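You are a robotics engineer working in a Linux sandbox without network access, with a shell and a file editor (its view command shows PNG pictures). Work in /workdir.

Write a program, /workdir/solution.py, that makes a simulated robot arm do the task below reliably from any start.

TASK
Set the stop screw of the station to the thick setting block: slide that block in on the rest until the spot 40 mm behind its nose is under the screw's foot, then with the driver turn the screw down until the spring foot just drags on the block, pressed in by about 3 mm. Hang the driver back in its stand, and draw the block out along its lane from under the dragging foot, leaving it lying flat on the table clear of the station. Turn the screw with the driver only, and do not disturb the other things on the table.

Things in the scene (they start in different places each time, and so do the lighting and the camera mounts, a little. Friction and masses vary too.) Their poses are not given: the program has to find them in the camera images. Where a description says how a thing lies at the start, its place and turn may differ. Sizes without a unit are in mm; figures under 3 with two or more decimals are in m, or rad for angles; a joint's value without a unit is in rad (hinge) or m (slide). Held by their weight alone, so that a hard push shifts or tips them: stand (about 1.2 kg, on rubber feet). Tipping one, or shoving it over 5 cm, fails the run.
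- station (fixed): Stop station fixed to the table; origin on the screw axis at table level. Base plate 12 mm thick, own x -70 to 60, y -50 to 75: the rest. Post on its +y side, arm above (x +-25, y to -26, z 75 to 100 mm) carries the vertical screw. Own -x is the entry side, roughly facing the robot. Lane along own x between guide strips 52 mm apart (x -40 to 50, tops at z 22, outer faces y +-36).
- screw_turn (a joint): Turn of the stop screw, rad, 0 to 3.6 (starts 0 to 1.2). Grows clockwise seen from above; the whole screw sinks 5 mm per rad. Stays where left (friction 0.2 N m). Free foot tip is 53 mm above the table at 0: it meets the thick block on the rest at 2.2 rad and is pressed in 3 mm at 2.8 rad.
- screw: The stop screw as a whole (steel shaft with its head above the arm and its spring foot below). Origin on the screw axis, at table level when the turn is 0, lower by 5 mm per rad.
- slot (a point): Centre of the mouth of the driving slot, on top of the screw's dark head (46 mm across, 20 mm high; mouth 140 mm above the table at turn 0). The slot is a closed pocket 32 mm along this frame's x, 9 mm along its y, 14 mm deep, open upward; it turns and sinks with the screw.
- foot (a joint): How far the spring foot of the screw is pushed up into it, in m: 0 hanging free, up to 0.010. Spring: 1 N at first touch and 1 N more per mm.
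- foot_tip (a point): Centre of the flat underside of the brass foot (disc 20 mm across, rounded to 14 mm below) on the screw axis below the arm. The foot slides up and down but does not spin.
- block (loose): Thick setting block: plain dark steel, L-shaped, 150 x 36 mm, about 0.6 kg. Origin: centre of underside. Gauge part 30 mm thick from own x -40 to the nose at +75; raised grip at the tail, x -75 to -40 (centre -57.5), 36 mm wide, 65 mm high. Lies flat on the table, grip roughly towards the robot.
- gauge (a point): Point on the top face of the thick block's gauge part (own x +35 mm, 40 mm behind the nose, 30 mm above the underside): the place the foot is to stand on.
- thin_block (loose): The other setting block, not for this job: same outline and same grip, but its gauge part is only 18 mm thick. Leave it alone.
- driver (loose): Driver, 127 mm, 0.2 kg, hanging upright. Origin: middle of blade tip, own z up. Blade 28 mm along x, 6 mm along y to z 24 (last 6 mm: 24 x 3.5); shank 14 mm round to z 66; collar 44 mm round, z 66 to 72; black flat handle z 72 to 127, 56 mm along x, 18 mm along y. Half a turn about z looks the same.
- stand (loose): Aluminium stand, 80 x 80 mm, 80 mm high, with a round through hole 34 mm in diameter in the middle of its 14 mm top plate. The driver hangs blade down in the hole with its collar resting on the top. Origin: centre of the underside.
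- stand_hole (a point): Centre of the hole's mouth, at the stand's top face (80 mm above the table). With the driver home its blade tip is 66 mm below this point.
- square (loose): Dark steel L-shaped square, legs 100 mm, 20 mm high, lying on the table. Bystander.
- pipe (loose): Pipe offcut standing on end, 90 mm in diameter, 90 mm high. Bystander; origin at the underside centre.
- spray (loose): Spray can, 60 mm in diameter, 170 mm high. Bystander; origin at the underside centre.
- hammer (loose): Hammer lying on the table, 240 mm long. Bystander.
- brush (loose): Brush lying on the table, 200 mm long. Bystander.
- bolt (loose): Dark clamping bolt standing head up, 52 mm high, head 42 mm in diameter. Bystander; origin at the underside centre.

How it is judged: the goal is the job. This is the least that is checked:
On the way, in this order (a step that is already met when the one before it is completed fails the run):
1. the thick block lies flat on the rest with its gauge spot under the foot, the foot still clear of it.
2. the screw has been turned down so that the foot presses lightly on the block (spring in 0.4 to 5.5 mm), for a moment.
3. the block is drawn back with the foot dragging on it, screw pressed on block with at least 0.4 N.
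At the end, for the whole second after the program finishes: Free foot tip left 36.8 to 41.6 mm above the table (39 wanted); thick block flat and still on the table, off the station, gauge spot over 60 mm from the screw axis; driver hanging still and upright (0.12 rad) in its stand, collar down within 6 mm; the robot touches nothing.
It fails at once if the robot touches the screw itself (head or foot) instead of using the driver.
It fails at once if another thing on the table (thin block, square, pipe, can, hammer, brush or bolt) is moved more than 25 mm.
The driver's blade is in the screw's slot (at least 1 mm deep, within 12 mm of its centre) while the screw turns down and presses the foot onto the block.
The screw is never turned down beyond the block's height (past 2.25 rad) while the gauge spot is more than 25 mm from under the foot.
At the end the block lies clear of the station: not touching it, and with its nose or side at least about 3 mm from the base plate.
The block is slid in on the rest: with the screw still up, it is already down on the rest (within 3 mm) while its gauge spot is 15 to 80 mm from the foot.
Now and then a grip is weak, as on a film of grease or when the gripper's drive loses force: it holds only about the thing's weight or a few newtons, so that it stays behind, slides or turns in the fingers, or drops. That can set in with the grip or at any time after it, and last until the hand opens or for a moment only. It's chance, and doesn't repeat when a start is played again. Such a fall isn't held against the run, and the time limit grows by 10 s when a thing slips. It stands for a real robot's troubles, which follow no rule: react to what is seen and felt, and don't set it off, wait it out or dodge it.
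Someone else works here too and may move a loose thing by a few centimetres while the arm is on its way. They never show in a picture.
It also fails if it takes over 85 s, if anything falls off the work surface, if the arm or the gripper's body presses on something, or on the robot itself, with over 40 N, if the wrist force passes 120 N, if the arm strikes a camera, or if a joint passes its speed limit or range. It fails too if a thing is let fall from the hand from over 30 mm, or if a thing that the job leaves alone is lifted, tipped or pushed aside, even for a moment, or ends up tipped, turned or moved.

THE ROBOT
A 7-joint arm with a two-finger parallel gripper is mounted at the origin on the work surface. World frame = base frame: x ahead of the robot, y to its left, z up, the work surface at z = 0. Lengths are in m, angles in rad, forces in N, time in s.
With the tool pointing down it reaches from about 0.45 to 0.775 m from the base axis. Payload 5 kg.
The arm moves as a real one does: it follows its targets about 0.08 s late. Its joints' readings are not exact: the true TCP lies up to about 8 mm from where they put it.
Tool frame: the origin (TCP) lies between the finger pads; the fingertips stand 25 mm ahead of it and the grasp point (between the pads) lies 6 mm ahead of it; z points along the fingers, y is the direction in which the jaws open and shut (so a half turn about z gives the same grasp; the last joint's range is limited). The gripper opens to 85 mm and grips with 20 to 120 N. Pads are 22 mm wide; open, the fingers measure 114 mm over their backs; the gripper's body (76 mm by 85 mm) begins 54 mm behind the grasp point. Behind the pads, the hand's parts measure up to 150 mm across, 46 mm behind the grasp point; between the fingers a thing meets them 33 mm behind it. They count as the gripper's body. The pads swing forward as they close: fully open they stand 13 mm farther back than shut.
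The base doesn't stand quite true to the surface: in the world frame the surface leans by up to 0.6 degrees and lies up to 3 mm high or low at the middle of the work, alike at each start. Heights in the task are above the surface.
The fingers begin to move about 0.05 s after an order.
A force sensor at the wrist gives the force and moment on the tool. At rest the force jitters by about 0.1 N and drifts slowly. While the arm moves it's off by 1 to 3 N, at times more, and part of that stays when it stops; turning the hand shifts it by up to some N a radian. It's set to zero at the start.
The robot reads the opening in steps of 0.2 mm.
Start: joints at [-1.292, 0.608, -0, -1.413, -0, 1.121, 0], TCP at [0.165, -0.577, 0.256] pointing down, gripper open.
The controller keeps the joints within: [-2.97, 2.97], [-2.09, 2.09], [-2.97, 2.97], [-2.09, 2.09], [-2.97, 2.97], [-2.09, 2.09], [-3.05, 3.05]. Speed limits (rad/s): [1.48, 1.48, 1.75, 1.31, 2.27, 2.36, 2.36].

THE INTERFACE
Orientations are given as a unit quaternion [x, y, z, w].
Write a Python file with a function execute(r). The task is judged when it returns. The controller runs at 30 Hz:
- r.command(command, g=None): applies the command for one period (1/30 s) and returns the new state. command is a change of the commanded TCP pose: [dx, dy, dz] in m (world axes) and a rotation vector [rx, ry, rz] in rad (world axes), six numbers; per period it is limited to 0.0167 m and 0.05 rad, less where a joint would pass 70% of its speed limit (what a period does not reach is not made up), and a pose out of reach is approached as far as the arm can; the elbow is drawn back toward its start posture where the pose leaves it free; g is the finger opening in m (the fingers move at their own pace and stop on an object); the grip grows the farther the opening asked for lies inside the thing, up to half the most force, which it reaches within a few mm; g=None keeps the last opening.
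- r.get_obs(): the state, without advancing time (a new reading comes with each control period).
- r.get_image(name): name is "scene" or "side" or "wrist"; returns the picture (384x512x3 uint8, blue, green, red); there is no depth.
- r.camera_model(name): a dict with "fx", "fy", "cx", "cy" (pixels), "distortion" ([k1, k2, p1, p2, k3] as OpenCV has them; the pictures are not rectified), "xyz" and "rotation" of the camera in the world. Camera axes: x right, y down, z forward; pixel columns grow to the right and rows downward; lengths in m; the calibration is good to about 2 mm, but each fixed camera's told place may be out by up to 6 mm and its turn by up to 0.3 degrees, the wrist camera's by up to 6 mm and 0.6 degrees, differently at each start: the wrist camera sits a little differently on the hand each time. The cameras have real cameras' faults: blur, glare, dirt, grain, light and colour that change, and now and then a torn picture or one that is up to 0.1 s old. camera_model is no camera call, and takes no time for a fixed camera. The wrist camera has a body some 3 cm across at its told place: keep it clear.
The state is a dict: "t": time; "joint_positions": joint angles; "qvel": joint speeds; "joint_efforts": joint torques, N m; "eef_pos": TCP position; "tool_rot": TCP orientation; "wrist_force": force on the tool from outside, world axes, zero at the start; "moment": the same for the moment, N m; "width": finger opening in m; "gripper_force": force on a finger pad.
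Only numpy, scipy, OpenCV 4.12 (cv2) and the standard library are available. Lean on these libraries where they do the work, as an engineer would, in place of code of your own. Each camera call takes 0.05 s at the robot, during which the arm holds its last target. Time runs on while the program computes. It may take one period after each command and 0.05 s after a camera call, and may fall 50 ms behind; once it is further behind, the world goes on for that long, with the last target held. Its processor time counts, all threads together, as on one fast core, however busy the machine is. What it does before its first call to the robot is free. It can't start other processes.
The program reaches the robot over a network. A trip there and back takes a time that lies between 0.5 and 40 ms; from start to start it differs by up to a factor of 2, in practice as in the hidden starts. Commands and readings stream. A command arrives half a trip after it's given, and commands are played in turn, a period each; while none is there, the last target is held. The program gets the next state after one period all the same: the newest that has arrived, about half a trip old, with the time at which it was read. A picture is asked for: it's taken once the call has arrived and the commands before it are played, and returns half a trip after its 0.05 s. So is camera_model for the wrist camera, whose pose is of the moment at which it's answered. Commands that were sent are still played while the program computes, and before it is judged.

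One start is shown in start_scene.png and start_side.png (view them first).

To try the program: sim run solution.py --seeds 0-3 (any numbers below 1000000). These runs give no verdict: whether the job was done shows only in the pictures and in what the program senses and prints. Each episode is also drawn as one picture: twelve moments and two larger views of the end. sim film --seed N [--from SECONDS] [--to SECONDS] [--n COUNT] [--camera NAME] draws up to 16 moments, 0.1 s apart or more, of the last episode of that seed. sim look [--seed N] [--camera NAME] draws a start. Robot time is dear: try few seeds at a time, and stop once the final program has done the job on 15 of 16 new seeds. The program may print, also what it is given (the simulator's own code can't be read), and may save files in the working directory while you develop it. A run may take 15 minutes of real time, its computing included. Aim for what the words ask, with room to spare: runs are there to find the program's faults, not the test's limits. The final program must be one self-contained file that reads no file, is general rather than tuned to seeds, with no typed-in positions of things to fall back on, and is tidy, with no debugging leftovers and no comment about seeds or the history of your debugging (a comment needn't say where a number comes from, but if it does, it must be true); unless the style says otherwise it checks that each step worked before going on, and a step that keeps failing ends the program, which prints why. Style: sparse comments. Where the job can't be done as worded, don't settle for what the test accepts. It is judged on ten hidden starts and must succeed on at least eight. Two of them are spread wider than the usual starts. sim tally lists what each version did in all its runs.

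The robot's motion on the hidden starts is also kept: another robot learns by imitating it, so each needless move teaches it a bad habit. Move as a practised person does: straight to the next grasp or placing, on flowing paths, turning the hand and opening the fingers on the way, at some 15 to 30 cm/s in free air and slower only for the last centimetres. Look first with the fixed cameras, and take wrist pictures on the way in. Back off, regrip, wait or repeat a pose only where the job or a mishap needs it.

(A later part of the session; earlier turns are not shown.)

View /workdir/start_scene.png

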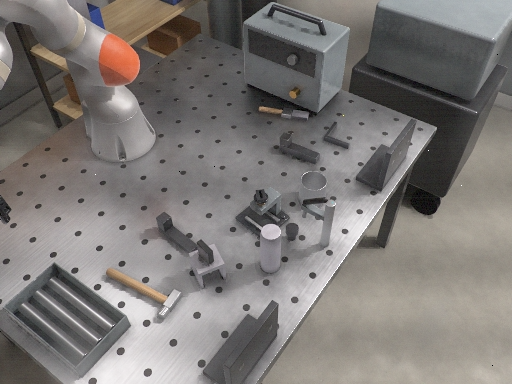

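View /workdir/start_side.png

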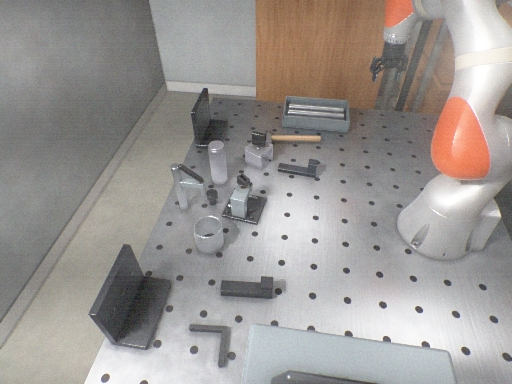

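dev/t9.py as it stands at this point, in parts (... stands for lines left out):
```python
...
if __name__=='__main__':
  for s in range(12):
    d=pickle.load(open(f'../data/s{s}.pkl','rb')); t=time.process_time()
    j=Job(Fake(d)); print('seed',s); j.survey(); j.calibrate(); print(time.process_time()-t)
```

```bash
cd /workdir/dev; mv ctl.py ctl_old.py; mv vis.py vis_old.py; cat > ../solution.py <<'E'
"""Sets the station's stop screw to the thick setting block.

Everything is measured in the table's frame: each picture is placed on the table's grid of holes, things are found
by fitting their edges, and the wrist pictures calibrate the arm as it goes.
"""
import cv2
import numpy as np
from numpy.linalg import inv, norm
from scipy.ndimage import convolve1d
from scipy.optimize import least_squares
from scipy.spatial.transform import Rotation as Rot

MM = 1e-3


class Mishap(Exception):
    """A step did not work out and may be tried again."""


class GiveUp(Exception):
    """The job cannot go on."""


# ---------------------------------------------------------------- poses

def pose(p=(0, 0, 0), rotvec=(0, 0, 0)):
    T = np.eye(4)
    T[:3, :3] = cv2.Rodrigues(np.array(rotvec, float))[0]
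    T[:3, 3] = p
    return T


def flat(x, y, yaw, z=0.0):
    return pose((x, y, z), (0, 0, yaw))


def pitched(angle, x=0.0, z=0.0):
    """A turn about the y axis through (x, z); positive takes +x downward."""
    return pose((x, 0, z), (0, angle, 0)) @ pose((-x, 0, -z))


def twist(v):
    return pose(v[:3], v[3:6])


def untwist(T):
    return np.r_[T[:3, 3], Rot.from_matrix(T[:3, :3]).as_rotvec()]


def from_quat(p, quat):
    return pose(p, Rot.from_quat(quat).as_rotvec())


def apply(T, P):
    return np.asarray(P) @ T[:3, :3].T + T[:3, 3]


def yaw_of(T):
    return np.arctan2(T[1, 0], T[0, 0])


def azimuth(T):
    return np.arctan2(T[1, 3], T[0, 3])


def wrap(a, period=2 * np.pi):
    return (a + period / 2) % period - period / 2


# ---------------------------------------------------------------- shapes

class Shape:
    """Boxes (x0, x1, y0, y1, z0, z1) and level rings (radius, z), in mm, cut into short pieces of edge.

    Hiders are boxes that block the view but show no edges of their own.
    """

    def __init__(self, boxes=(), rings=(), hiders=(), step=10):
        b = np.array([*boxes, *hiders], float) * MM
        self.lo, self.hi = b[:, ::2], b[:, 1::2]
        pieces = {}
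        for lo, hi in zip(self.lo[:len(boxes)], self.hi):
            for a in range(3):
                u, w = (a + 1) % 3, (a + 2) % 3
                n = max(1, round((hi[a] - lo[a]) / (step * MM)))
                for k, i, j in np.ndindex(n, 2, 2):
                    p, span, around = np.zeros(3), np.zeros(3), np.zeros((4, 1, 3))
                    span[a] = (hi[a] - lo[a]) / n
                    p[[a, u, w]] = lo[a] + (k + 0.5) * span[a], (lo, hi)[i][u], (lo, hi)[j][w]
                    around[:, 0, [u, w]] = np.array([(1, 1), (1, -1), (-1, 1), (-1, -1)]) * 1e-5
                    if ((p + around > self.lo) & (p + around < self.hi)).all(2).any(1).sum() in (1, 3):
                        pieces[tuple(p.round(5))] = span
        for radius, z in np.reshape(rings, (-1, 2)) * MM:
            for c, s in zip(np.cos(np.arange(20) * np.pi / 10), np.sin(np.arange(20) * np.pi / 10)):
                pieces[radius * c, radius * s, z] = np.array([-s, c, 0]) * radius * np.pi / 10
        self.points, self.spans = np.array(list(pieces)), np.array(list(pieces.values()))

    def hides(self, points, eye):
        ray = (eye - points)[:, None] + 1e-9
        t0 = (self.lo + 2e-4 - points[:, None]) / ray
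        t1 = (self.hi - 2e-4 - points[:, None]) / ray
        near, far = np.minimum(t0, t1).max(2), np.maximum(t0, t1).min(2)
        return ((near < far) & (far > 0) & (near < 1)).any(1)


def block_shape(thickness):
    return Shape([(-40, 74.5, -17.5, 17.5, 0, thickness - 0.5), (-74.5, -40, -17.5, 17.5, 0, 64.5)])


def hand_shape(opening):
    y = opening / MM / 2
    tip = 27 - y / 4
    return Shape(hiders=[(-45, 45, -45, 45, -300, -140), (-38, 38, -42, 42, -140, -82), (-20, 20, -45, 45, -82, -62),
                         (-20, 20, y, y + 38, -100, -24), (-20, 20, -y - 38, -y, -100, -24),
                         (-12, 12, y, y + 16, -30, tip), (-12, 12, -y - 16, -y, -30, tip)])


# The blocks and the handle are drawn a little small, as their rounded edges make them look.
THICK, THIN = block_shape(30), block_shape(18)
STATION = Shape([(-70, 60, -50, 75, 0, 12), (-40, 50, 26, 36, 12, 22), (-40, 50, -36, -26, 12, 22),
                 (-25, 25, 40, 70, 12, 75), (-25, 25, -26, 70, 75, 100)],
                hiders=[(-21, 21, -21, 21, 100.5, 126), (-8, 8, -8, 8, 50, 74.5)])
HEAD = Shape([(-21, 21, 4.5, 12.5, -14, 0), (-21, 21, -12.5, -4.5, -14, 0), (16, 21, -4.5, 4.5, -14, 0),
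              (-21, -16, -4.5, 4.5, -14, 0)], [(23, -14)], [(-16, 16, -16, 16, -20, -14.1)], step=7)
STAND = Shape([(-40, 40, -40, 40, 66, 80), (-40, 40, 30, 40, 0, 66), (-40, 40, -40, -30, 0, 66)])
HANDLE = Shape([(-26.5, 26.5, -8.5, 8.5, 72, 125)], [(21.5, 72)], step=8)
DRIVER = Shape([(-26.5, 26.5, -8.5, 8.5, 72, 125), (-6, 6, -6, 6, 24, 66), (-14, 14, -3, 3, 6, 24),
                (-12, 12, -1.75, 1.75, 0, 6)], [(21.5, 72), (21.5, 66)],
               [(-19, 19, -10, 10, 66.1, 71.5), (-10, 10, -19, 19, 66.1, 71.5), (-15, 15, -15, 15, 66.1, 71.5)], step=7)
CAN = Shape(rings=[(30, 170), (30, 0)], hiders=[(-20, 20, -20, 20, 0, 169)])
GRID, HOLE_RADIUS = 0.100, 0.010       # the table's holes
PAD_TIP = 11 * MM                      # how far the open pads reach ahead of the TCP


# ---------------------------------------------------------------- seeing

class View:
    """An undistorted picture with the pose T of its camera."""

    def __init__(self, image, model, T):
        self.K = np.array([[model['fx'], 0, model['cx']], [0, model['fy'], model['cy']], [0, 0, 1]])
        self.T, self.hiders = T, []
        self.gray = cv2.cvtColor(np.float32(image), cv2.COLOR_BGR2GRAY)
        if np.any(model['distortion']):
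            self.gray = cv2.undistort(self.gray, self.K, np.asarray(model['distortion'], float))
        self.log = cv2.GaussianBlur(np.log(self.gray + 0.25 * self.gray.mean() + 2), (0, 0), 0.6)

    def project(self, P, T=None):
        T = self.T if T is None else T
        c = (P - T[:3, 3]) @ (T[:3, :3] @ self.K.T)
        return c[..., :2] / np.maximum(c[..., 2:], 1e-3)

    def inside(self, P, margin):
        uv = self.project(P)
        return ((uv > margin) & (uv < np.array(self.gray.shape[::-1]) - 1 - margin)).all(-1)

    def sees(self, P, hiders):
        seen = self.inside(P, 4)
        for shape, T in [*self.hiders, *hiders]:
            back = inv(T)
            seen &= ~shape.hides(apply(back, P), apply(back, self.T[:3, 3]))
        return seen

    def plan(self, z, corner, size, res):
        """The picture laid on the level z, as a map with x along its columns."""
        onto = np.array([[res, 0, corner[0]], [0, res, corner[1]], [0, 0, z], [0, 0, 1]])
        return cv2.warpPerspective(self.log, self.K @ inv(self.T)[:3] @ onto, size,
                                   flags=cv2.INTER_LINEAR | cv2.WARP_INVERSE_MAP, borderMode=cv2.BORDER_REPLICATE)


def sample(image, uv):
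    return cv2.remap(image, np.float32(uv), None, cv2.INTER_LINEAR, borderMode=cv2.BORDER_REPLICATE)


def slopes(image):
    return cv2.Sobel(image, -1, 1, 0, scale=0.125), cv2.Sobel(image, -1, 0, 1, scale=0.125)


def vertex(left, mid, right):
    return 0.5 * (left - right) / np.minimum(left - 2 * mid + right, -1e-9)


def find_holes(view, nodes, reach, res=0.002):
    """The grid nodes with a hole seen within reach, and where on the table those holes appear."""
    nodes, found = nodes[view.inside(nodes, 8)], []
    half, k = round(0.016 / res), round(reach / res)
    a = np.arange(-half - k, half + k + 1) * res
    offsets = np.stack([*np.meshgrid(a, a), np.zeros((len(a), len(a)))], -1)
    disc = np.float32(np.clip((norm(offsets[k:-k, k:-k], axis=2) - HOLE_RADIUS) / 0.003, -0.5, 0.5))
    for node in nodes:
        match = cv2.matchTemplate(sample(view.gray, view.project(node + offsets)), disc, cv2.TM_CCOEFF_NORMED)
        i, j = np.unravel_index(match.argmax(), match.shape)
        if 0 < i < 2 * k and 0 < j < 2 * k and match[i, j] > 0.85:
            shift = j - k + vertex(*match[i, j - 1:j + 2]), i - k + vertex(*match[i - 1:i + 2, j]), 0
            found.append((node, node + np.array(shift) * res))
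    found = np.reshape(found, (-1, 2, 3))
    return found[:, 0], found[:, 1]


def locate(view, nodes, reach):
    """Moves the view onto the grid of holes. Returns the holes that fit, or None for a spoilt picture."""
    for within in (reach, 0.006):
        holes, spots = find_holes(view, nodes, within)
        if len(holes) < 5:
            return None
        uv, T = view.project(spots), view.T
        fit = least_squares(lambda x: np.r_[(view.project(holes, T @ twist(x)) - uv).ravel(), x / 0.1], np.zeros(6),
                            loss='cauchy', f_scale=0.5, max_nfev=12, ftol=1e-3)
        view.T = T @ twist(fit.x)
    misfit = norm(fit.fun[:-6].reshape(-1, 2), axis=1)
    return holes[misfit < 1.0] if np.percentile(misfit, 75) < 0.75 else None


def find_pads(view, opening):
    """How far the open pads stand from where a view placed in the tool's frame expects them, and how well they show."""
    inner, outer, side = opening / 2, opening / 2 + 7.5 * MM, 10.5 * MM
    outline = np.array([(side, outer, PAD_TIP - 8 * MM), (side, outer, PAD_TIP), (side, inner, PAD_TIP),
                        (-side, inner, PAD_TIP), (-side, inner, PAD_TIP - 14 * MM)])
    points, normals = [], []
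    for sign in (1, -1):
        corners = outline * [1, sign, 1]
        for a, b in zip(corners, corners[1:]):
            run = view.project(b) - view.project(a)
            points += list(a + np.linspace(0.15, 0.85, 6)[:, None] * (b - a))
            normals += [sign * np.array([-run[1], run[0]]) / norm(run)] * 6
    slope, shift = np.dstack(slopes(view.log)), np.zeros(3)
    for step, n in ((MM, 9), (MM / 4, 4)):
        tries = shift + np.mgrid[-n:n + 1, -n:n + 1, -n:n + 1].reshape(3, -1).T * step
        rise = (sample(slope, view.project(tries[:, None] + points)) * normals).sum(2)
        score = (rise / (np.abs(rise) + 0.15)).mean(1)
        shift = tries[score.argmax()]
    return shift, score.max()


def sweep(shape, views, centre, reach, yaws, stance=np.eye(4), res=0.004):
    """Evidence for a shape's edges all over a region: the best score and yaw of each cell, and the cells' places."""
    points, spans = apply(stance, shape.points), shape.spans @ stance[:3, :3].T
    level = np.abs(spans[:, 2]) < 0.4 * norm(spans, axis=1)
    own, points, angles = shape.points[level], points[level], np.arctan2(spans[level, 1], spans[level, 0]).round(2)
    heights = np.round(points[:, 2] / 0.002) * 0.002
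    pad = int(norm(points[:, :2], axis=1).max() / res) + 2
    n = np.round(np.broadcast_to(reach, 2) / res).astype(int)
    w, h = (2 * n + 1).tolist()
    total, count = np.zeros((len(yaws), h, w), np.float32), np.zeros(len(yaws), np.float32)
    for view in views:
        maps = {}
        for height in np.unique(heights):
            gx, gy = slopes(view.plan(height, centre - (n + pad) * res, (w + 2 * pad, h + 2 * pad), res))
            power = gx * gx + gy * gy + 0.05 ** 2
            maps[height] = (gy * gy - gx * gx) / power, -2 * gx * gy / power
        for i, yaw in enumerate(yaws):
            T, along = flat(*centre, yaw), {}
            shown = ~shape.hides(own, apply(inv(T @ stance), view.T[:3, 3]))
            cells = np.round(points[shown] @ T[:2, :3].T / res).astype(int) + pad
            for (cx, cy), height, angle in zip(cells.tolist(), heights[shown].tolist(), angles[shown].tolist()):
                if (height, angle) not in along:
                    a = 2 * (yaw + angle)
                    along[height, angle] = cv2.addWeighted(maps[height][0], np.cos(a), maps[height][1], np.sin(a), 0)
                total[i] += along[height, angle][cy:cy + h, cx:cx + w]
            count[i] += shown.sum()
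    total /= count[:, None, None]
    cells = np.stack(np.meshgrid(np.arange(w), np.arange(h)), -1)
    return total.max(0), np.asarray(yaws)[total.argmax(0)], centre + (cells - n) * res


def peaks(score, count):
    tops = np.argwhere(score == cv2.dilate(score, np.ones((11, 11))))
    return [tuple(ij) for ij in tops[np.argsort(-score[tuple(tops.T)])[:count]]]


def likely_poses(shape, views, centre, reach, yaws, count, stance=np.eye(4)):
    score, yaw, cells = sweep(shape, views, centre, reach, yaws, stance)
    return [flat(*cells[ij], yaw[ij]) @ stance for ij in peaks(score, count)]


ACROSS = np.arange(-5.5, 5.51, 0.5)
PLANAR, IN_JAWS = np.eye(6)[[0, 1, 5]], np.eye(6)[[0, 2, 4]]


def edge_profiles(shape, T, view, hiders):
    """For the pieces of edge in sight: their own points, their normals in the picture and the contrast across them."""
    P, spans = apply(T, shape.points), shape.spans @ T[:3, :3].T
    run = view.project(P + spans / 2) - view.project(P - spans / 2)
    length = norm(run, axis=1)
    use = view.sees(P, [(shape, T), *hiders]) & (length > 1.2)
    normal = run[use, ::-1] * [1, -1] / length[use, None]
    grid = (view.project(P[use])[:, None, None] + run[use, None, None] * np.linspace(-0.4, 0.4, 5)[:, None, None]
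            + normal[:, None, None] * ACROSS[:, None]).reshape(-1, len(ACROSS), 2)
    values = (sample(view.log, grid) if use.any() else grid[..., 0]).reshape(-1, 5, len(ACROSS)).mean(1)
    return shape.points[use], normal, np.abs(values[:, 2:] - values[:, :-2])


def fit_edges(shape, T, views, freedom=PLANAR, hiders=(), widths=(2.0, 1.2, 0.8)):
    """Pulls a shape onto the edges in the views. Returns its pose and the share of its edges that were found."""
    for width in widths:
        nudged = [T @ twist(f * 1e-4) for f in freedom]
        rows, gaps, weights = [], [], []
        for view in views:
            own, normal, contrast = edge_profiles(shape, T, view, hiders)
            uv = view.project(apply(T, own))
            rows.append(np.stack([((view.project(apply(N, own)) - uv) * normal).sum(1) / 1e-4 for N in nudged], 1))
            left, mid, right = contrast[:, :-2], contrast[:, 1:-1], contrast[:, 2:]
            gaps.append(ACROSS[2:-2] + 0.5 * np.clip(vertex(left, mid, right), -1, 1))
            weights.append(((mid >= left) & (mid > right)) * mid ** 2 / (mid ** 2 + 0.04 ** 2)
                           * (0.75 + 0.25 * mid / (mid.max(1, keepdims=True) + 1e-9)))
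        J, gaps, weights = np.vstack(rows), np.vstack(gaps), np.vstack(weights)
        if len(J) < 8:
            return T, 0.0
        x, each = np.zeros(len(freedom)), np.arange(len(J))
        for _ in range(4):
            support = weights * np.exp(-0.5 * ((gaps - (J @ x)[:, None]) / width) ** 2)
            best = support.argmax(1)
            w = support[each, best]
            x = np.linalg.solve(J.T @ (J * w[:, None]) + 100 * np.eye(len(x)), J.T @ (w * gaps[each, best]))
        T = T @ twist(x @ freedom)
    return T, w.mean()


def best_fit(shape, starts, views, freedom=PLANAR, hiders=()):
    if len(starts) > 3:
        rough = sorted((fit_edges(shape, T, views, freedom, hiders, (1.5,)) for T in starts), key=lambda f: -f[1])
        starts = [T for T, _ in rough[:2]]
    return max((fit_edges(shape, T, views, freedom, hiders) for T in starts), key=lambda f: f[1])


# ---------------------------------------------------------------- the arm

DT = 1 / 30
SHOULDER, UPPER_ARM, FOREARM, HAND = 0.36, 0.42, 0.40, 0.2744
LINKS = [(SHOULDER, 2, 1), (0, 1, 1), (UPPER_ARM, 2, 1), (0, 1, -1), (FOREARM, 2, 1), (0, 1, 1), (HAND, 2, 1)]
JOINT_SPEEDS = 0.6 * np.array([1.48, 1.48, 1.31, 2.36, 2.36])    # joints 1, 2, 4, 6 and 7
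FOLDED = 0.418          # least distance from shoulder to wrist, a little inside the elbow's limit
FAST, BRISK, SLOW, CREEP = 0.28, 0.15, 0.06, 0.015
UP, YAW = np.eye(5)[2], np.eye(5)[3]
DOWNWARD = np.diag([1.0, -1, -1, 1])


def forward(q):
    T = np.eye(4)
    for (length, axis, sign), angle in zip(LINKS, q):
        T = T @ pose((0, 0, length), np.eye(3)[axis] * sign * angle)
    return T @ np.diag([-1.0, -1, 1, 1])


def hand_pose(place):
    """A place is (x, y, z, yaw, lean): the hand points down, its wrist leaning toward the camera's side."""
    x, y, z, yaw, lean = place
    return flat(x, y, yaw, z) @ pitched(lean) @ DOWNWARD


def hand_place(T, near_yaw):
    yaw = near_yaw + wrap(np.arctan2(T[0, 1], -T[1, 1]) - near_yaw)
    return np.r_[T[:3, 3], yaw, np.arctan2(-T[2, 0], -T[2, 2])]


def footprint(T, x0, x1, y0, y1, top, margin):
    return inv(T), np.array([x0, y0]) * MM, np.array([x1, y1]) * MM, top * MM, margin * MM


def needed_height(places, body, obstacles):
    """The least TCP height at each place, for a body of discs (distance ahead, radius, depth below the TCP)."""
    need = np.zeros(len(places))
    heading = np.c_[np.cos(places[:, 3]), np.sin(places[:, 3]), need]
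    for ahead, radius, depth in body:
        for back, lo, hi, top, margin in obstacles:
            own = apply(back, places[:, :3] * [1, 1, 0] + ahead * heading)[:, :2]
            near = norm(own - np.clip(own, lo, hi), axis=1) < radius + margin
            need[near] = np.maximum(need[near], top + depth + 0.014)
    return need


class Calibration:
    """Kalman filter over the base's pose on the table, the wrist camera's mount and the joints' offsets."""

    def __init__(self, told_mount):
        self.told_mount = told_mount
        self.x = np.zeros(19)
        self.P = np.diag(np.r_[0.01, 0.01, 0.003, [0.008] * 3, [0.004] * 3, [0.005] * 3, [0.004] * 7] ** 2)

    def tool(self, q, x=None):
        x = self.x if x is None else x
        return twist(x[:6]) @ forward(q + x[12:])

    def mount(self, x=None):
        x = self.x if x is None else x
        return pose(x[6:9]) @ self.told_mount @ pose(rotvec=x[9:12])

    def update(self, miss, noise):
        """Takes in a measurement with the misfit miss(x), unless it is beyond belief."""
        e = miss(self.x)
        H = np.stack([(e - miss(self.x + d)) / 1e-5 for d in np.eye(19) * 1e-5], 1)
        weight = inv(H @ self.P @ H.T + noise)
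        if e @ weight @ e > 40:
            return False
        gain = self.P @ H.T @ weight
        self.x, self.P = self.x + gain @ e, self.P - gain @ H @ self.P
        return True

    def see_pads(self, shift):
        middle = np.array([0, 0, PAD_TIP])
        seen = apply(inv(self.told_mount), middle + shift)
        return self.update(lambda x: apply(self.mount(x), seen) - middle, np.diag([0.6 * MM, 0.4 * MM, MM]) ** 2)

    def see_holes(self, view, holes, q):
        uv = view.project(holes)
        J = np.stack([(view.project(holes, view.T @ twist(d)) - uv).ravel() / 1e-5 for d in np.eye(6) * 1e-5], 1)
        noise = inv(J.T @ J + np.eye(6)) * 0.35 ** 2 + np.diag([0.2 * MM] * 3 + [0.0004] * 3) ** 2
        return self.update(lambda x: untwist(inv(self.tool(q, x) @ self.mount(x)) @ view.T), noise)


class Arm:
    """Plans and streams places of the hand, given in the table's frame."""

    def __init__(self, r):
        self.r, self.state = r, r.get_obs()
        self.recent = [self.state] * 4
        self.sent = from_quat(self.state['eef_pos'], self.state['tool_rot'])
        self.lens = r.camera_model('wrist')
        self.cal = Calibration(inv(self.sent) @ from_quat(self.lens['xyz'], self.lens['rotation']))
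        self.opening, self.place = None, hand_place(self.sent, 0)
        self.rebase()

    @property
    def tool(self):
        return self.cal.tool(self.state['joint_positions'])

    @property
    def force(self):
        return np.mean([state['wrist_force'] for state in self.recent[-2:]], 0)

    @property
    def width(self):
        return self.state['width']

    def to_robot(self):
        return forward(self.state['joint_positions']) @ inv(self.tool)

    def rebase(self):
        """Restates the standing command in the table's frame, so that a new calibration causes no jump."""
        T = inv(self.to_robot()) @ self.sent
        self.place = hand_place(T, self.place[3])
        self.roll = untwist(inv(hand_pose(self.place)) @ T)
        self.shoulder = apply(T, (0, 0, -HAND)) - apply(self.sent, (0, 0, -HAND)) + (0, 0, SHOULDER)

    def resync(self):
        """At rest the command is where the hand is, unless a joint's limit has cut it short."""
        now = from_quat(self.state['eef_pos'], self.state['tool_rot'])
        gap = untwist(inv(now) @ self.sent)
        if norm(gap[:3]) > 1.5 * MM or norm(gap[3:]) > 0.01:
            self.sent = now
        self.rebase()

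    def wrists(self, places):
        """Where the wrist is from the shoulder, for each place."""
        yaw, lean = places[:, 3], places[:, 4]
        up = np.c_[np.sin(lean) * np.cos(yaw), np.sin(lean) * np.sin(yaw), np.cos(lean)]
        return places[:, :3] + HAND * up - self.shoulder

    def rough_joints(self, places):
        x, y, z = self.wrists(places).T
        d, swing = np.minimum(norm([x, y, z], axis=0), 0.815), np.arctan2(y, x)
        elbow = np.arccos((d ** 2 - UPPER_ARM ** 2 - FOREARM ** 2) / (2 * UPPER_ARM * FOREARM))
        shoulder = np.arctan2(np.hypot(x, y), z) - np.arcsin(FOREARM * np.sin(elbow) / d)
        return np.c_[swing, shoulder, elbow, places[:, 4] - shoulder - elbow, swing - places[:, 3]]

    def reaches(self, *places):
        return norm(self.wrists(np.array(places)), axis=1).min() >= FOLDED

    def least_lean(self, places, most):
        return next((lean for lean in np.arange(0, most, 0.01)
                     if self.reaches(*[np.r_[place[:4], lean] for place in places])), most)

    def within_reach(self, places):
        """Pushes outward the places that lie too near the base."""
        x, y, z = self.wrists(places).T
        short = np.maximum(np.sqrt(np.maximum((FOLDED - 0.002) ** 2 - z * z, 0) / (x * x + y * y)) - 1, 0)
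        return places + np.c_[x * short, y * short, np.zeros((len(x), 3))]

    def route(self, start, goal, body, obstacles, vias=(), floor=0.0):
        """Legs of the cheapest way, direct or by one of the vias, pulled taut over what stands in between."""
        ways = []
        for corners in [(start, goal)] + [(start, via, goal) for via in vias]:
            ground = np.r_[0, np.cumsum(norm(np.diff(corners, axis=0)[:, :2], axis=1) + 1e-4)]
            s = np.linspace(0, ground[-1], 8 + int(ground[-1] / 0.008))
            places = np.stack([np.interp(s, ground, column) for column in np.transpose(corners)], 1)
            places[:, 2] = np.linspace(start[2], goal[2], len(s))
            places[1:-1] = self.within_reach(places[1:-1])
            z = np.maximum(places[:, 2], np.maximum(needed_height(places, body, obstacles), floor))
            i = 0
            while i < len(z) - 1:
                j = i + 1 + np.argmax((z[i + 1:] - z[i]) / (s[i + 1:] - s[i]))
                z[i:j + 1] = np.linspace(z[i], z[j], j - i + 1)
                i = j
            places[:, 2] = z
            ways.append(np.vstack([start, places, goal]))
        best = min(ways, key=lambda way: norm(np.diff(way[:, :3], axis=0), axis=1).sum() + 1.5 * way[:, 2].max())
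        return [(place, FAST) for place in best[1:]]

    def timed_path(self, legs, blend):
        """One place per period through legs of (place, speed), with rounded corners and soft ends."""
        places, speeds = [self.place], []
        for place, speed in legs:
            n = 1 + int(norm(place[:3] - places[-1][:3]) / 0.01)
            places += list(np.linspace(places[-1], place, n + 1)[1:])
            speeds += [speed] * n
        places = np.vstack([self.place, self.within_reach(np.array(places[1:]))])
        step = np.diff(places, axis=0)
        spent = np.max([norm(step[:, :3], axis=1) / speeds, norm(step[:, 3:], axis=1) / 1.35,
                        (np.abs(np.diff(self.rough_joints(places), axis=0)) / JOINT_SPEEDS).max(1)], 0)
        clock = np.r_[0, np.cumsum(spent + 1e-6)]
        half = round(blend / DT / 2)
        ticks = np.arange(1 - half, clock[-1] / DT + half + 1) * DT
        path = np.stack([np.interp(ticks, clock, column) for column in places.T], 1)
        window = np.hanning(2 * half + 3)[1:-1]
        return convolve1d(path, window / window.sum(), axis=0, mode='nearest')

    def step(self, place):
        self.place, self.roll = place, 0.85 * self.roll
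        want = self.to_robot() @ hand_pose(place) @ twist(self.roll)
        facing = Rot.from_matrix(self.sent[:3, :3])
        shift, turn = want[:3, 3] - self.sent[:3, 3], (Rot.from_matrix(want[:3, :3]) * facing.inv()).as_rotvec()
        shift, turn = shift / max(1, norm(shift) / 0.016), turn / max(1, norm(turn) / 0.049)
        self.sent = pose(self.sent[:3, 3] + shift, (Rot.from_rotvec(turn) * facing).as_rotvec())
        self.state = self.r.command(np.r_[shift, turn], self.opening)
        self.recent = self.recent[1:] + [self.state]

    def move(self, *legs, until=(), give=None, blend=0.33):
        """Follows the legs, yielding by give() each period. Stops and returns True if a test in until comes true."""
        aside = np.zeros(5)
        for place in self.timed_path(legs, blend):
            if give:
                aside[:3] += give()
            self.step(place + aside)
            if any(test() for test in until):
                self.step(hand_place(self.tool, self.place[3]))
                return True
        return False

    def fingers(self, opening):
        """Orders an opening and waits for the fingers to get there or to stop on something."""
        self.opening = opening
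        for n in range(45):
            self.step(self.place)
            if n > 4 and (abs(self.width - opening) < 3 * MM or abs(self.width - self.recent[1]['width']) < 0.3 * MM):
                break

    def bump(self, limit):
        zero = self.force
        return lambda: norm(self.force - zero) > limit

    def jolt(self):
        """A test for a sudden change of the moment about the jaws' axis, the hand's own inertia left aside."""
        history = []

        def test():
            a, b, c = self.recent[1:]
            if c['t'] - a['t'] > 2.6 * DT or min(c['t'] - b['t'], b['t'] - a['t']) < 0.7 * DT:
                return False
            speeds = (b['eef_pos'] - a['eef_pos']) / (b['t'] - a['t']), (c['eef_pos'] - b['eef_pos']) / (c['t'] - b['t'])
            axes = Rot.from_quat(b['tool_rot']).as_matrix().T
            history.append(axes[1] @ b['moment'] + (0.22 * axes[0] - 0.04 * axes[2]) @ (speeds[1] - speeds[0]) / DT)
            return len(history) > 4 and np.abs(history[-2:] - np.median(history[-14:-2])).min() > 0.13
        return test

    def gliding(self, support):
        """Yields up and down so that the vertical force stays at support."""
        return lambda: (0, 0, np.clip(self.force[2] - support, -3, 20) * 0.008 * MM)

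    def centring(self):
        """Yields to forces beyond the sensor's drift."""
        zero = self.force
        return lambda: (self.force - zero - np.clip(self.force - zero, -4, 4)) * 0.01 * MM


# ---------------------------------------------------------------- the job

REST, PLATE_EDGE = 0.012, -0.070
NOSE, GAUGE = 0.075, 0.035
GRIP_X, GRIP_Z, GRIP_WIDTH = -0.0575, 0.058, 0.036      # where the block is held, in its own frame
LEAN_IN, LEAN_OUT = 0.27, 0.33      # the most lean that keeps hand and camera off the screw's head, up and turned down
HANG, STAND_TOP = 0.014, 0.080      # heights of the hanging driver's tip and of the stand
HANDLE_Z, HANDLE_WIDTH = 0.107, 0.018
DRIVER_HELD = pose((0, 0, HANDLE_Z)) @ DOWNWARD
MOUTH, SLOT_DEPTH, BLADE_DEPTH = 0.140, 0.014, 0.011
SINK, SET_TURN, BACKLASH = 0.005, 2.8, 0.13
SCREW_MOTION = np.array([[0, 0, -SINK, 0, 0, -1]])
FIRM_GRIP = 45
MIDDLE, RANGE = np.array([0.58, 0.0]), (0.26, 0.54)     # the part of the table that the hand can get at

BARE_HAND = [(0, 0.05, 0.025), (0, 0.08, -0.03), (0.085, 0.03, -0.07)]
WITH_BLOCK = BARE_HAND + [(ahead, 0.022, GRIP_Z) for ahead in (0, 0.03, 0.06, 0.09, 0.115)]
WITH_DRIVER = BARE_HAND + [(0, 0.016, HANDLE_Z)]


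class Job:
    def __init__(self, r):
        self.r, self.arm = r, Arm(r)
        self.cameras = {name: r.camera_model(name) for name in ('scene', 'side')}
        self.camera_poses = {name: from_quat(m['xyz'], m['rotation']) for name, m in self.cameras.items()}
        self.held = None            # pose of the held thing in the tool's frame
        self.driver_at = 'stand'    # or 'slot', 'air', 'lost'
        self.block_lost = False

    def run(self):
        self.attempt(self.survey)
        self.attempt(self.calibrate)
        self.attempt(self.insert_block, self.let_go_of_block)
        self.attempt(self.set_screw, self.secure_driver)
        self.attempt(self.hang_driver, self.secure_driver)
        self.attempt(self.draw_block, self.let_go_of_block)
        self.arm.move((self.arm.place + 0.06 * UP, FAST))

    @staticmethod
    def attempt(step, recover=None, tries=4):
        for left in reversed(range(tries)):
            try:
                return step()
            except Mishap as mishap:
                print(f'{step.__name__}: {mishap}')
                if recover:
                    recover()
                if not left:
                    raise GiveUp(f'{step.__name__} keeps failing: {mishap}') from None

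    # ---- looking

    def fixed_views(self, frames=1):
        return [View(np.mean([self.r.get_image(name) for _ in range(frames)], 0), model, self.camera_poses[name])
                for name, model in self.cameras.items()]

    def glance(self):
        """A wrist picture, placed by the joints alone."""
        arm, image = self.arm, self.r.get_image('wrist')
        arm.state = self.r.get_obs()
        view = View(image, arm.lens, arm.tool @ arm.cal.mount())
        view.hiders = [(hand_shape(arm.width), arm.tool)]
        return view

    def look(self, calibrate=True):
        """All three cameras' views. The hand comes to rest during the first two; the third calibrates the arm."""
        arm, views = self.arm, self.fixed_views()
        for _ in range(3 if calibrate else 0):
            view = self.glance()
            holes = locate(view, self.nodes, 0.02)
            if holes is not None and arm.cal.see_holes(view, holes, arm.state['joint_positions']):
                break
        else:
            view = self.glance()
        if calibrate:
            arm.resync()
        for each in views + [view]:
            each.hiders = [(hand_shape(arm.width), arm.tool)]
        return views + [view]

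    def survey(self):
        nodes, views = np.mgrid[-2:10, -8:9, 0:1].reshape(3, -1).T * GRID, self.fixed_views(2)
        shifts = np.vstack([np.diff(find_holes(view, nodes, 0.048, 0.003), axis=0)[0] for view in views])
        if len(shifts) < 20:
            raise Mishap('the table cannot be made out')
        self.nodes = nodes + np.median(shifts, 0)
        for name, view in zip(self.cameras, views):
            if locate(view, self.nodes, 0.024) is None:
                raise Mishap(f'the {name} picture is spoilt')
            self.camera_poses[name] = view.T
        starts = likely_poses(STATION, views, MIDDLE, (0.24, 0.32), np.arange(-0.9, 0.91, 0.1), 2)
        self.station, found = best_fit(STATION, starts, views)
        if found < 0.45:
            raise Mishap('the station is not seen')
        if not self.find_driver_in_stand(views, MIDDLE, RANGE):
            raise Mishap('the driver is not seen in its stand')
        self.find_blocks(views)
        self.can = likely_poses(CAN, views, MIDDLE + (0.1, 0), RANGE, [0.0], 1)[0]
        self.turn = self.read_turn(views, -0.1, 1.3)

    def calibrate(self):
        arm, view = self.arm, self.glance()
        view.T = arm.cal.told_mount
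        shift, found = find_pads(view, arm.width)
        view.T = arm.tool @ arm.cal.mount()
        holes = locate(view, self.nodes, 0.04)
        if found < 0.3 or holes is None or not arm.cal.see_pads(shift):
            raise Mishap('the wrist picture is spoilt')
        arm.cal.see_holes(view, holes, arm.state['joint_positions'])
        arm.rebase()

    def find_driver_in_stand(self, views, centre, reach):
        yaws, fits = np.arange(20) * np.pi / 20, []
        stand, stand_yaw, cells = sweep(STAND, views, centre, reach, yaws)
        handle, handle_yaw, _ = sweep(HANDLE, views, centre, reach, yaws, pose((0, 0, HANG)))
        near = cv2.dilate(handle, np.ones((5, 5)))
        for i, j in peaks(stand + near, 2):
            around = np.s_[max(i - 2, 0):i + 3, max(j - 2, 0):j + 3]
            k = np.unravel_index(handle[around].argmax(), handle[around].shape)
            driver, a = fit_edges(HANDLE, flat(*cells[around][k], handle_yaw[around][k], HANG), views)
            base, b = fit_edges(STAND, flat(*cells[i, j], stand_yaw[i, j]), views, hiders=[(HANDLE, driver)])
            fits.append((a, b, driver, base))
        a, b, driver, base = max(fits, key=lambda f: f[0] + f[1])
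        print('DBG stand', round(a, 2), round(b, 2), untwist(base), untwist(inv(base) @ driver))
        if a < 0.45 or b < 0.35 or norm((driver - base)[:2, 3]) > 0.013:
            return False
        self.stand, self.driver = base, driver
        return True

    def find_blocks(self, views):
        """Finds the likeliest pair of a thick and a thin block."""
        found = []
        for shape in (THICK, THIN):
            for T in likely_poses(shape, views, MIDDLE, RANGE, np.arange(-1.3, 1.31, 0.1), 3):
                if all(norm((T - other)[:2, 3]) > 0.06 for other in [self.station] + [f[0][0] for f in found]):
                    starts = [T @ pose((0, y, 0)) for y in (-0.004, 0, 0.004)]
                    found.append((best_fit(THICK, starts, views), best_fit(THIN, starts, views)))
        pairs = [(a[0][1] + b[1][1], a[0][0], b[1][0]) for a in found for b in found if a is not b]
        print('DBG blocks', np.sort([p[0] for p in pairs])[::-1][:3])
        if not pairs or max(p[0] for p in pairs) < 1.1:
            raise Mishap('the two blocks are not seen')
        _, self.block, self.thin = max(pairs, key=lambda p: p[0])

    def find_block(self, views):
        """Finds the thick block again, on the table or on the rest; after a mishap also propped up by its nose."""
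        reach, spread = (0.12, 1.0) if self.block_lost else (0.06, 0.4)
        hiders, nose, fits = [(STATION, self.station), (HEAD, self.head(self.turn))], self.nose(), []
        if norm(nose[:2]) < 0.06 + reach / 2:
            noses = [x for x in np.arange(PLATE_EDGE, 0.07, 0.005) if abs(x - nose[0]) < reach / 2]
            fits += [best_fit(THICK, starts, views, PLANAR, hiders) for starts in
                     ([self.in_lane(x) for x in noses if x > -0.03], [self.propped(x) for x in noses if x < 0.02])
                     if starts]
        if self.block_lost or not self.is_in_lane():
            yaws = yaw_of(self.block) + np.arange(-spread, spread + 0.01, 0.1)
            starts = likely_poses(THICK, views, self.block[:2, 3], reach, yaws, 2)
            fits.append(best_fit(THICK, starts, views, PLANAR, hiders))
            if self.block_lost:
                tilted = [T @ pitched(-angle, -NOSE) for T in starts for angle in (0.08, 0.16, 0.24)]
                T, found = best_fit(THICK, tilted, views, np.vstack([PLANAR, (0, 0, NOSE, 0, -1, 0)]), hiders)
                fits.append((T, found - 0.03))
        T, found = max(fits, key=lambda f: f[1])
        print('DBG block', np.round([f[1] for f in fits], 2), untwist(inv(self.block) @ T) * 1e3)
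        self.block_lost = found < 0.45
        if self.block_lost:
            raise Mishap('the block is not where it was')
        self.block = T

    def head(self, turn):
        return self.station @ flat(0, 0, -turn, MOUTH - SINK * turn)

    def read_turn(self, views, least, most, hiders=()):
        starts = [self.head(turn) for turn in np.arange(least, most + 0.01, 0.15)]
        T, found = best_fit(HEAD, starts, views, SCREW_MOTION, hiders)
        print('DBG turn', round((MOUTH - T[2, 3]) / SINK, 3), round(found, 2))
        if found < 0.35:
            raise Mishap('the slot cannot be made out')
        return (MOUTH - T[2, 3]) / SINK

    def obstacles(self, block=True):
        things = [footprint(self.station, -25, 25, -26, 70, 140, 2), footprint(self.station, -70, 60, -50, 75, 22, 2),
                  footprint(self.stand, -40, 40, -40, 40, 80, 20), footprint(self.can, -30, 30, -30, 30, 170, 20),
                  footprint(self.thin, -75, -40, -18, 18, 65, 20), footprint(self.thin, -75, 75, -18, 18, 18, 20)]
        if self.driver_at == 'stand':
            things.append(footprint(self.stand, -22, 22, -22, 22, 141, 25))
        if block:
            things.append(footprint(self.block, -75, -40, -18, 18, 77, 10))
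        return things

    # ---- holding

    def carrying(self, thing, near_yaw=None):
        """The place of the hand that brings the held thing to a pose."""
        return hand_place(thing @ inv(self.held), self.arm.place[3] if near_yaw is None else near_yaw)

    def approach(self, hover, opening):
        """Rises clear of what the fingers stand around, and goes to the hover place."""
        arm = self.arm
        start = arm.place
        if norm((hover - start)[:2]) > 0.03 and start[2] < 0.14:
            start = start + 0.05 * UP
        arm.opening = opening
        arm.move((start, FAST), *arm.route(start, hover, BARE_HAND, self.obstacles()), blend=0.4)

    def grasp(self, grip, width, thing):
        arm = self.arm
        if arm.move((grip + 0.05 * UP, BRISK), (grip + 0.008 * UP, BRISK), (grip, SLOW), until=[arm.bump(9)], blend=0.27):
            arm.move((arm.place + 0.02 * UP, BRISK))
            raise Mishap(f'the fingers met something on the way to the {thing}')
        self.close_on(width, thing)

    def close_on(self, width, thing):
        arm = self.arm
        self.unloaded, self.gripped = arm.force[2], width
        arm.fingers(width - 0.015)
        if abs(arm.width - width) > 3 * MM:
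            arm.fingers(width + 0.02)
            raise Mishap(f'the {thing} is not between the fingers')

    def release(self, opening):
        """Opens the fingers, looking meanwhile."""
        arm = self.arm
        arm.opening, self.held = opening, None
        for _ in range(3):
            arm.step(arm.place)
        return self.look(calibrate=False)

    def lost(self):
        return self.arm.width < self.gripped - 5 * MM

    def weak(self):
        return max(state['gripper_force'] for state in self.arm.recent) < FIRM_GRIP

    def borne(self):
        """A test for the held thing bearing on something, once the hand has taken its weight."""
        taken = False

        def test():
            nonlocal taken
            load = self.arm.force[2] - self.unloaded
            taken = taken or load < 0
            return taken and load > 3
        return test

    def slipping(self, shape, slipped, freedom, lift):
        """A test that glances at the held thing once, after a lift, for whether it sits as in one of the slipped poses."""
        height, done = self.arm.tool[2, 3] + lift, False

        def test():
            nonlocal done
            if done or self.arm.tool[2, 3] < height:
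                return False
            done, views = True, [self.glance()]
            T = self.arm.tool @ self.held
            fits = [fit_edges(shape, T @ change, views, freedom, widths=(1.2,)) for change in [np.eye(4), *slipped]]
            F, found = max(fits, key=lambda f: f[1])
            shift = norm(apply(F, shape.points) - apply(T, shape.points), axis=1).max()
            print('DBG glance', np.round([f[1] for f in fits], 2), round(shift * 1e3, 1))
            return shift > 7 * MM and found > fits[0][1] + 0.04
        return test

    # ---- the block

    def in_lane(self, nose, height=REST):
        return self.station @ pose((nose - NOSE, 0, height))

    def propped(self, nose):
        """The block in line with the lane, its tail on the table and its nose over the plate's edge."""
        return self.in_lane(nose, 0) @ pitched(-np.arctan2(REST, PLATE_EDGE - nose + 2 * NOSE), -NOSE)

    def nose(self):
        return apply(inv(self.station) @ self.block, (NOSE, 0, 0))

    def is_in_lane(self):
        x, y, _ = self.nose()
        return x > -0.04 and abs(y) < 0.03 and abs(wrap(yaw_of(self.block) - yaw_of(self.station))) < 0.4

    def is_seated(self):
        x, y, z = apply(inv(self.station) @ self.block, (GAUGE, 0, 0))
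        return abs(x) < 7 * MM and abs(y) < 9 * MM and abs(z - REST) < 2 * MM

    def is_clear(self):
        outline = apply(inv(self.station) @ self.block, THICK.points)[:, :2]
        gap = norm(outline - np.clip(outline, STATION.lo[0, :2], STATION.hi[0, :2]), axis=1).min()
        return gap > 6 * MM and self.block[2, 3] < 4 * MM

    def grip_place(self, block, lean=0.0):
        return np.r_[apply(block, (GRIP_X, 0, GRIP_Z)), yaw_of(block), lean]

    def nearest_nose(self, wanted, height, lean):
        """The nose's position nearest to wanted at which the hand, so leaning, can hold the block in the lane."""
        return next((x for x in np.arange(wanted, 0.03, MM)
                     if self.arm.reaches(self.grip_place(self.in_lane(x, height), lean))), 0.03)

    def take_block(self, bound_for, most_lean, done):
        """Grasps the block, leaning as much as the way to bound_for takes. False if it turns out to be done()."""
        arm = self.arm

        def grip():
            lean = arm.least_lean([self.grip_place(T) for T in (self.block, bound_for)], most_lean)
            return self.grip_place(self.block, min(lean, most_lean - np.arcsin(self.block[2, 0])))

        self.approach(grip() + 0.075 * UP, 0.085 if self.block_lost else 0.054)
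        self.find_block(self.look())
        if done():
            return False
        arm.opening = 0.054
        self.grasp(grip(), GRIP_WIDTH, 'block')
        self.held = inv(hand_pose(arm.place)) @ self.block
        return True

    def carry_block(self):
        """Lifts the block and lands its nose on the rest, short of the foot."""
        arm, clear = self.arm, 0.036
        nose = self.nearest_nose(-0.036, REST, self.carrying(self.in_lane(0))[4])
        if nose > -0.013:
            raise GiveUp('the station stands too near the base to slide the block in')
        entry = self.in_lane(nose, clear)
        goal = self.carrying(entry @ pose((0, 0 if nose < -0.033 else -0.075, 0)))
        vias = [self.carrying(entry @ pose((x, y, 0))) for x in (0, -0.03) for y in (-0.07, -0.12, 0.12)]
        lifted, landing = arm.place + 0.03 * UP, self.carrying(self.in_lane(max(nose, -0.030)))
        start, jolt = arm.place[2], arm.jolt()
        drooped = [pitched(angle, GRIP_X, GRIP_Z - 0.01) for angle in (0.06, 0.12, 0.18)]
        tests = [self.lost, self.weak, self.borne(), arm.bump(25),
                 self.slipping(THICK, drooped + [pose((0, 0, -0.015))], np.array([(0, 0, 0, 0, 1, 0)]), 0.012),
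                 lambda: arm.tool[2, 3] > min(start, landing[2]) + 0.006 and jolt()]
        arm.move((lifted, BRISK), *arm.route(lifted, goal, WITH_BLOCK, self.obstacles(False), vias, GRIP_Z + clear),
                 (self.carrying(entry), BRISK), (landing + 3 * MM * UP, SLOW), (landing + 0.3 * MM * UP, CREEP),
                 until=tests, blend=0.4)
        if self.lost() or norm((arm.place - landing)[:3]) > 3.5 * MM:
            raise Mishap('the block slipped or met something on the way')

    def level_block(self):
        """Raises the tail of a block that is propped on the plate's edge."""
        if self.block[2, 0] > 0.03:
            self.arm.move((self.carrying(self.in_lane(self.nose()[0], REST + MM)), SLOW), until=[self.arm.bump(25)])

    def slide_block(self, goal, speed):
        arm = self.arm
        goal[2] = arm.place[2]
        if arm.move((goal, speed), until=[self.lost, arm.bump(25)], give=arm.gliding(self.unloaded - 2), blend=0.27):
            raise Mishap('the block slipped or jammed in the lane')

    def insert_block(self):
        if not self.take_block(self.in_lane(-0.036), LEAN_IN, self.is_seated):
            return
        if self.is_in_lane():
            self.level_block()
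        else:
            self.carry_block()
        self.slide_block(self.carrying(self.in_lane(NOSE - GAUGE)), 0.09)
        self.block = self.in_lane(NOSE - GAUGE)
        self.find_block(self.release(0.054))
        if not self.is_seated():
            raise Mishap('the gauge spot is not under the foot')

    def draw_block(self):
        arm, wanted = self.arm, PLATE_EDGE - 0.015
        if not self.take_block(self.in_lane(wanted, 0), LEAN_OUT, self.is_clear):
            return
        self.level_block()
        nose = self.nearest_nose(wanted, 0, self.carrying(self.in_lane(0))[4])
        out, legs = self.in_lane(nose, 0), []
        self.slide_block(self.carrying(out), 0.12)
        if nose > PLATE_EDGE - 0.009:       # the arm cannot draw it back far enough: set it beside the plate
            sides = [out @ pose((0, y, 0)) for y in (-0.083, 0.108)]
            out = min(sides, key=lambda T: needed_height(self.carrying(T)[None], WITH_BLOCK, self.obstacles(False)[2:])[0])
            legs = [(arm.place + 0.016 * UP, SLOW), (self.carrying(out) + 0.028 * UP, BRISK)]
        down = self.carrying(out)
        arm.move(*legs, (down + 3 * MM * UP, SLOW), (down + 0.6 * MM * UP, CREEP), until=[self.lost, self.borne()],
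                 blend=0.27)
        if self.lost() or arm.place[2] > down[2] + 5 * MM:
            raise Mishap('the block slipped before it was down')
        self.block = out
        self.find_block(self.release(0.054))
        if not self.is_clear():
            raise Mishap('the block is not clear of the station')

    def let_go_of_block(self):
        """Sets down what is left in the fingers, pressing a drooping block flat, and looks where it lies."""
        arm = self.arm
        if self.held is None:
            return
        T = arm.tool @ self.held
        self.block, self.block_lost = flat(*T[:2, 3], yaw_of(T)), True
        if not self.lost():
            if arm.place[2] > GRIP_Z + 0.06:
                self.bring_block_low()
            arm.opening = arm.width - 0.5 * MM
            arm.move((np.r_[arm.place[:2], GRIP_Z, arm.place[3:]], 0.035), blend=0.2,
                     until=[self.lost, lambda: arm.force[2] - self.unloaded > 10])
        self.held = None
        arm.fingers(0.06)

    def bring_block_low(self):
        """Takes the block from above the things it was crossing to the free table in front of the station."""
        arm = self.arm
        goal = self.carrying(self.in_lane(PLATE_EDGE - 0.01, 0.09))
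        arm.move(*arm.route(arm.place, np.r_[goal[:2], arm.place[2], goal[3:]], WITH_BLOCK, self.obstacles(False)),
                 (goal, BRISK), until=[self.lost, arm.bump(20)])
        T = arm.tool @ self.held
        self.block = flat(*T[:2, 3], yaw_of(T))

    # ---- the driver

    def slot_yaw(self):
        """Of the hand's yaws at which the blade fits the slot, the one that leaves the last joint most room."""
        swing, span = azimuth(self.station), SET_TURN + BACKLASH - self.turn
        return min(yaw_of(self.station) - self.turn + np.pi * np.arange(3),
                   key=lambda yaw: max(abs(swing - yaw), abs(swing - yaw + span)))

    def over_slot(self, height, yaw, turn=None):
        mouth = self.head(self.turn if turn is None else turn)[:3, 3]
        return self.carrying(flat(*mouth[:2], yaw, mouth[2] + height), yaw)

    def handle_place(self, bound_for):
        """The grasp on the hanging driver that takes the least turning, from here and on to the yaw bound_for."""
        here = self.arm.place[3]
        yaws = [yaw for yaw in yaw_of(self.driver) + np.pi * np.arange(-2, 3) if abs(azimuth(self.driver) - yaw) < 2.8]
        yaw = min(yaws, key=lambda yaw: abs(yaw - here) + 1.5 * abs(bound_for - yaw))
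        return np.r_[self.driver[:2, 3], HANG + HANDLE_Z, yaw, 0]

    def take_driver(self):
        arm = self.arm
        self.approach(self.handle_place(self.slot_yaw()) + 0.07 * UP, 0.045)
        views = self.look()
        if not (self.find_driver_in_stand(views, self.stand[:2, 3], 0.06)
                or self.find_driver_in_stand(views, self.stand[:2, 3], 0.15)):
            raise Mishap('the driver is not seen in its stand')
        self.grasp(self.handle_place(arm.place[3]), HANDLE_WIDTH, 'driver')
        self.held = DRIVER_HELD

    def carry_driver(self, hover):
        """Lifts the driver out of the stand or the slot, if it is in one, and takes it to the hover place."""
        arm, legs, tests = self.arm, [], [self.lost, self.arm.bump(20)]
        if self.driver_at == 'stand':
            centred = np.r_[self.stand[:2, 3], arm.place[2:]]
            legs = [(arm.place + 3 * MM * UP, SLOW), (centred + 0.018 * UP, SLOW), (centred + 0.085 * UP, BRISK)]
        elif self.driver_at == 'slot':
            free = arm.place + wrap(yaw_of(self.head(self.turn)) - arm.place[3], np.pi) * YAW
            legs = [(free, SLOW), (free + 0.016 * UP, SLOW), (free + 0.035 * UP, BRISK)]
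        if legs:
            inside = arm.place[2] + (0.05 if self.driver_at == 'stand' else 0.006)
            slid = [pose((0, 0, -z)) for z in (0.006, 0.012, 0.018)]
            tests += [self.slipping(DRIVER, slid, np.eye(6)[[2]], 0.01), lambda: arm.place[2] < inside and self.weak()]
        start, source = legs[-1][0] if legs else arm.place, arm.place
        was, self.driver_at = self.driver_at, 'air'
        if arm.move(*legs, *arm.route(start, hover, WITH_DRIVER, self.obstacles()), until=tests, blend=0.4):
            if not self.lost() and arm.place[2] - source[2] < 0.06 and norm((arm.place - source)[:2]) < 0.012:
                self.driver_at = was
            raise Mishap('the driver slipped or met something on the way')

    def check_hold(self, views):
        """Follows the driver if it has slid or turned in the fingers."""
        T = self.arm.tool @ self.held
        fit, found = fit_edges(DRIVER, T, views, IN_JAWS)
        print('DBG hold', round(found, 2), untwist(inv(T) @ fit)[[0, 2, 4]] * 1e3)
        if found < 0.5:
            starts = [T @ pitched(angle, 0, HANDLE_Z) @ pose((0, 0, z))
                      for z in np.arange(-0.036, 0.01, 0.009) for angle in np.arange(-0.3, 0.31, 0.1)]
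            other, better = best_fit(DRIVER, starts, views, IN_JAWS)
            print('DBG hold wide', round(better, 2), untwist(inv(T) @ other)[[0, 2, 4]] * 1e3)
            if better > found + 0.05:
                fit = other
        x, _, z, _, pitch, _ = untwist(inv(T) @ fit)
        if abs(x) > 4 * MM or abs(pitch) > 0.05:
            self.held = inv(self.arm.tool) @ fit
        elif abs(z) > 2.5 * MM:
            self.held = self.held @ pose((0, 0, z))

    def enter_slot(self):
        arm, yaw = self.arm, self.slot_yaw()
        self.carry_driver(self.over_slot(0.032, yaw) - 0.02 * np.array([np.cos(yaw), np.sin(yaw), 0, 0, 0]))
        views = self.look()
        self.check_hold(views)
        self.turn = self.read_turn(views, self.turn - 0.3, self.turn + 0.3, [(DRIVER, arm.tool @ self.held)])
        self.check_seat(views)
        yaw += wrap(yaw_of(self.head(self.turn)) - yaw, np.pi)
        arm.move((self.over_slot(0.012, yaw), BRISK), (self.over_slot(2 * MM, yaw), SLOW),
                 (self.over_slot(-7 * MM, yaw), CREEP), (self.over_slot(-BLADE_DEPTH, yaw), 0.03),
                 until=[self.lost, self.borne(), arm.bump(15)], blend=0.2)
        self.depth = self.over_slot(0, yaw)[2] - arm.place[2]
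        print('DBG depth', self.depth)
        if self.lost() or self.depth < 4.5 * MM:
            raise Mishap('the blade did not go into the slot')
        self.driver_at = 'slot'

    def check_seat(self, views):
        """The screw may only go down on the block: puts the block back if it has been moved."""
        self.find_block(views)
        if not self.is_seated():
            self.attempt(self.hang_driver, self.secure_driver)
            self.attempt(self.insert_block, self.let_go_of_block)
            raise Mishap('the block had been moved')

    def turn_screw(self):
        arm, before = self.arm, self.turn
        yaw = arm.place[3]
        slack = wrap(yaw - yaw_of(self.head(before)), np.pi)
        span = SET_TURN - before + slack + BACKLASH * np.sign(SET_TURN - before)
        legs = [(self.over_slot(0.5 * MM - self.depth, yaw - share * span, before + share * (SET_TURN - before)), FAST)
                for share in np.linspace(0, 1, 16)[1:]]
        stopped = arm.move(*legs, until=[self.lost, arm.bump(35)], give=arm.centring())
        self.turn = before + (yaw - arm.place[3]) / span * (SET_TURN - before)
        if stopped:
            raise Mishap('the driver slipped or jammed while turning')
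        views = self.look(calibrate=False)
        hiders = [(DRIVER, arm.tool @ self.held)]
        self.turn = self.read_turn(views, min(before, SET_TURN) - 0.1, SET_TURN + 0.4, hiders)
        if abs(self.turn - SET_TURN) > 0.2:
            raise Mishap(f'the screw stands at {self.turn:.2f} rad')

    def set_screw(self):
        if self.held is None:
            self.take_driver()
        if self.driver_at != 'slot':
            self.enter_slot()
        self.turn_screw()

    def hang_driver(self):
        arm = self.arm
        if self.held is None:
            return
        if self.driver_at == 'slot' and self.weak():
            self.regrip_in_slot()
        yaw = arm.place[3] + np.clip((yaw_of(self.station) - arm.place[3]) / 2, -1.3, 1.3)
        yaw = np.clip(yaw, azimuth(self.stand) - 2.6, azimuth(self.stand) + 2.6)
        self.carry_driver(self.carrying(flat(*self.stand[:2, 3], yaw, STAND_TOP + 0.032), yaw))
        views = self.look()
        self.check_hold(views)
        self.lower_into_stand(views, yaw, 0.045)

    def lower_into_stand(self, views, yaw, opening):
        arm, hiders = self.arm, [(DRIVER, self.arm.tool @ self.held)]
        yaws = yaw_of(self.stand) + np.arange(-0.5, 0.51, 0.1)
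        starts = [self.stand] + likely_poses(STAND, views, self.stand[:2, 3], 0.07, yaws, 2)
        stand, found = best_fit(STAND, starts, views, PLANAR, hiders)
        print('DBG empty stand', round(found, 2), untwist(inv(self.stand) @ stand) * 1e3)
        if found < 0.35:
            raise Mishap('the stand is not seen')
        self.stand, self.driver = stand, flat(*stand[:2, 3], yaw, HANG)
        home, mouth = self.carrying(self.driver), STAND_TOP - HANG
        arm.move(*[(home + height * UP, speed) for height, speed in
                   [(mouth + 0.016, BRISK), (mouth + 3 * MM, SLOW), (mouth - 7 * MM, 0.03), (0.012, BRISK),
                    (4 * MM, SLOW), (0.6 * MM, CREEP)]], until=[self.lost, self.borne(), arm.bump(15)], blend=0.2)
        print('DBG hung', arm.place[2] - home[2])
        if self.lost() or arm.place[2] - home[2] > 0.035:
            raise Mishap('the blade did not go into the stand')
        views = self.release(opening)
        self.driver_at = 'stand' if self.find_driver_in_stand(views, self.stand[:2, 3], 0.02) else 'lost'
        if self.driver_at == 'lost':
            raise Mishap('the driver is not seen hanging')

    def regrip_in_slot(self):
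        """Stands the driver on the slot's floor between the parted fingers and takes hold afresh."""
        arm = self.arm
        self.held, yaw = DRIVER_HELD, arm.place[3]
        arm.fingers(0.032)
        arm.move((self.over_slot(-SLOT_DEPTH, yaw + wrap(yaw_of(self.head(self.turn)) - yaw, np.pi)), SLOW), blend=0.2)
        arm.fingers(0.0)
        self.depth = BLADE_DEPTH

    def secure_driver(self):
        """After a mishap, leaves the driver firmly held or hanging in its stand."""
        arm = self.arm
        if self.held is not None and not self.lost():
            if self.driver_at == 'slot':
                self.regrip_in_slot()
            elif self.driver_at == 'stand':
                arm.move((np.r_[self.stand[:2, 3], HANG + HANDLE_Z + MM, arm.place[3:]], SLOW), until=[self.borne()])
                self.held = None
                arm.fingers(0.045)
            else:
                arm.move((arm.place + 0.015 * UP, BRISK))
        if self.held is not None and self.lost():
            self.held, self.driver_at = None, 'lost'
        if self.driver_at == 'lost':
            self.attempt(self.retrieve_driver, tries=3)

    def retrieve_driver(self):
        self.arm.move((self.arm.place + 0.03 * UP, BRISK))
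        for _ in range(20):
            self.arm.step(self.arm.place)
        self.look()
        raise GiveUp('the driver fell')


def execute(r):
    try:
        Job(r).run()
    except GiveUp as reason:
        print('Stopped:', reason)
E
sed -i "s/range(12)/range(12)/; s/j.survey(); j.calibrate()/j.survey(); j.calibrate()/" t9.py; OMP_NUM_THREADS=1 python3 t9.py | grep -v seed | paste - - - - | cut -c1-260
```

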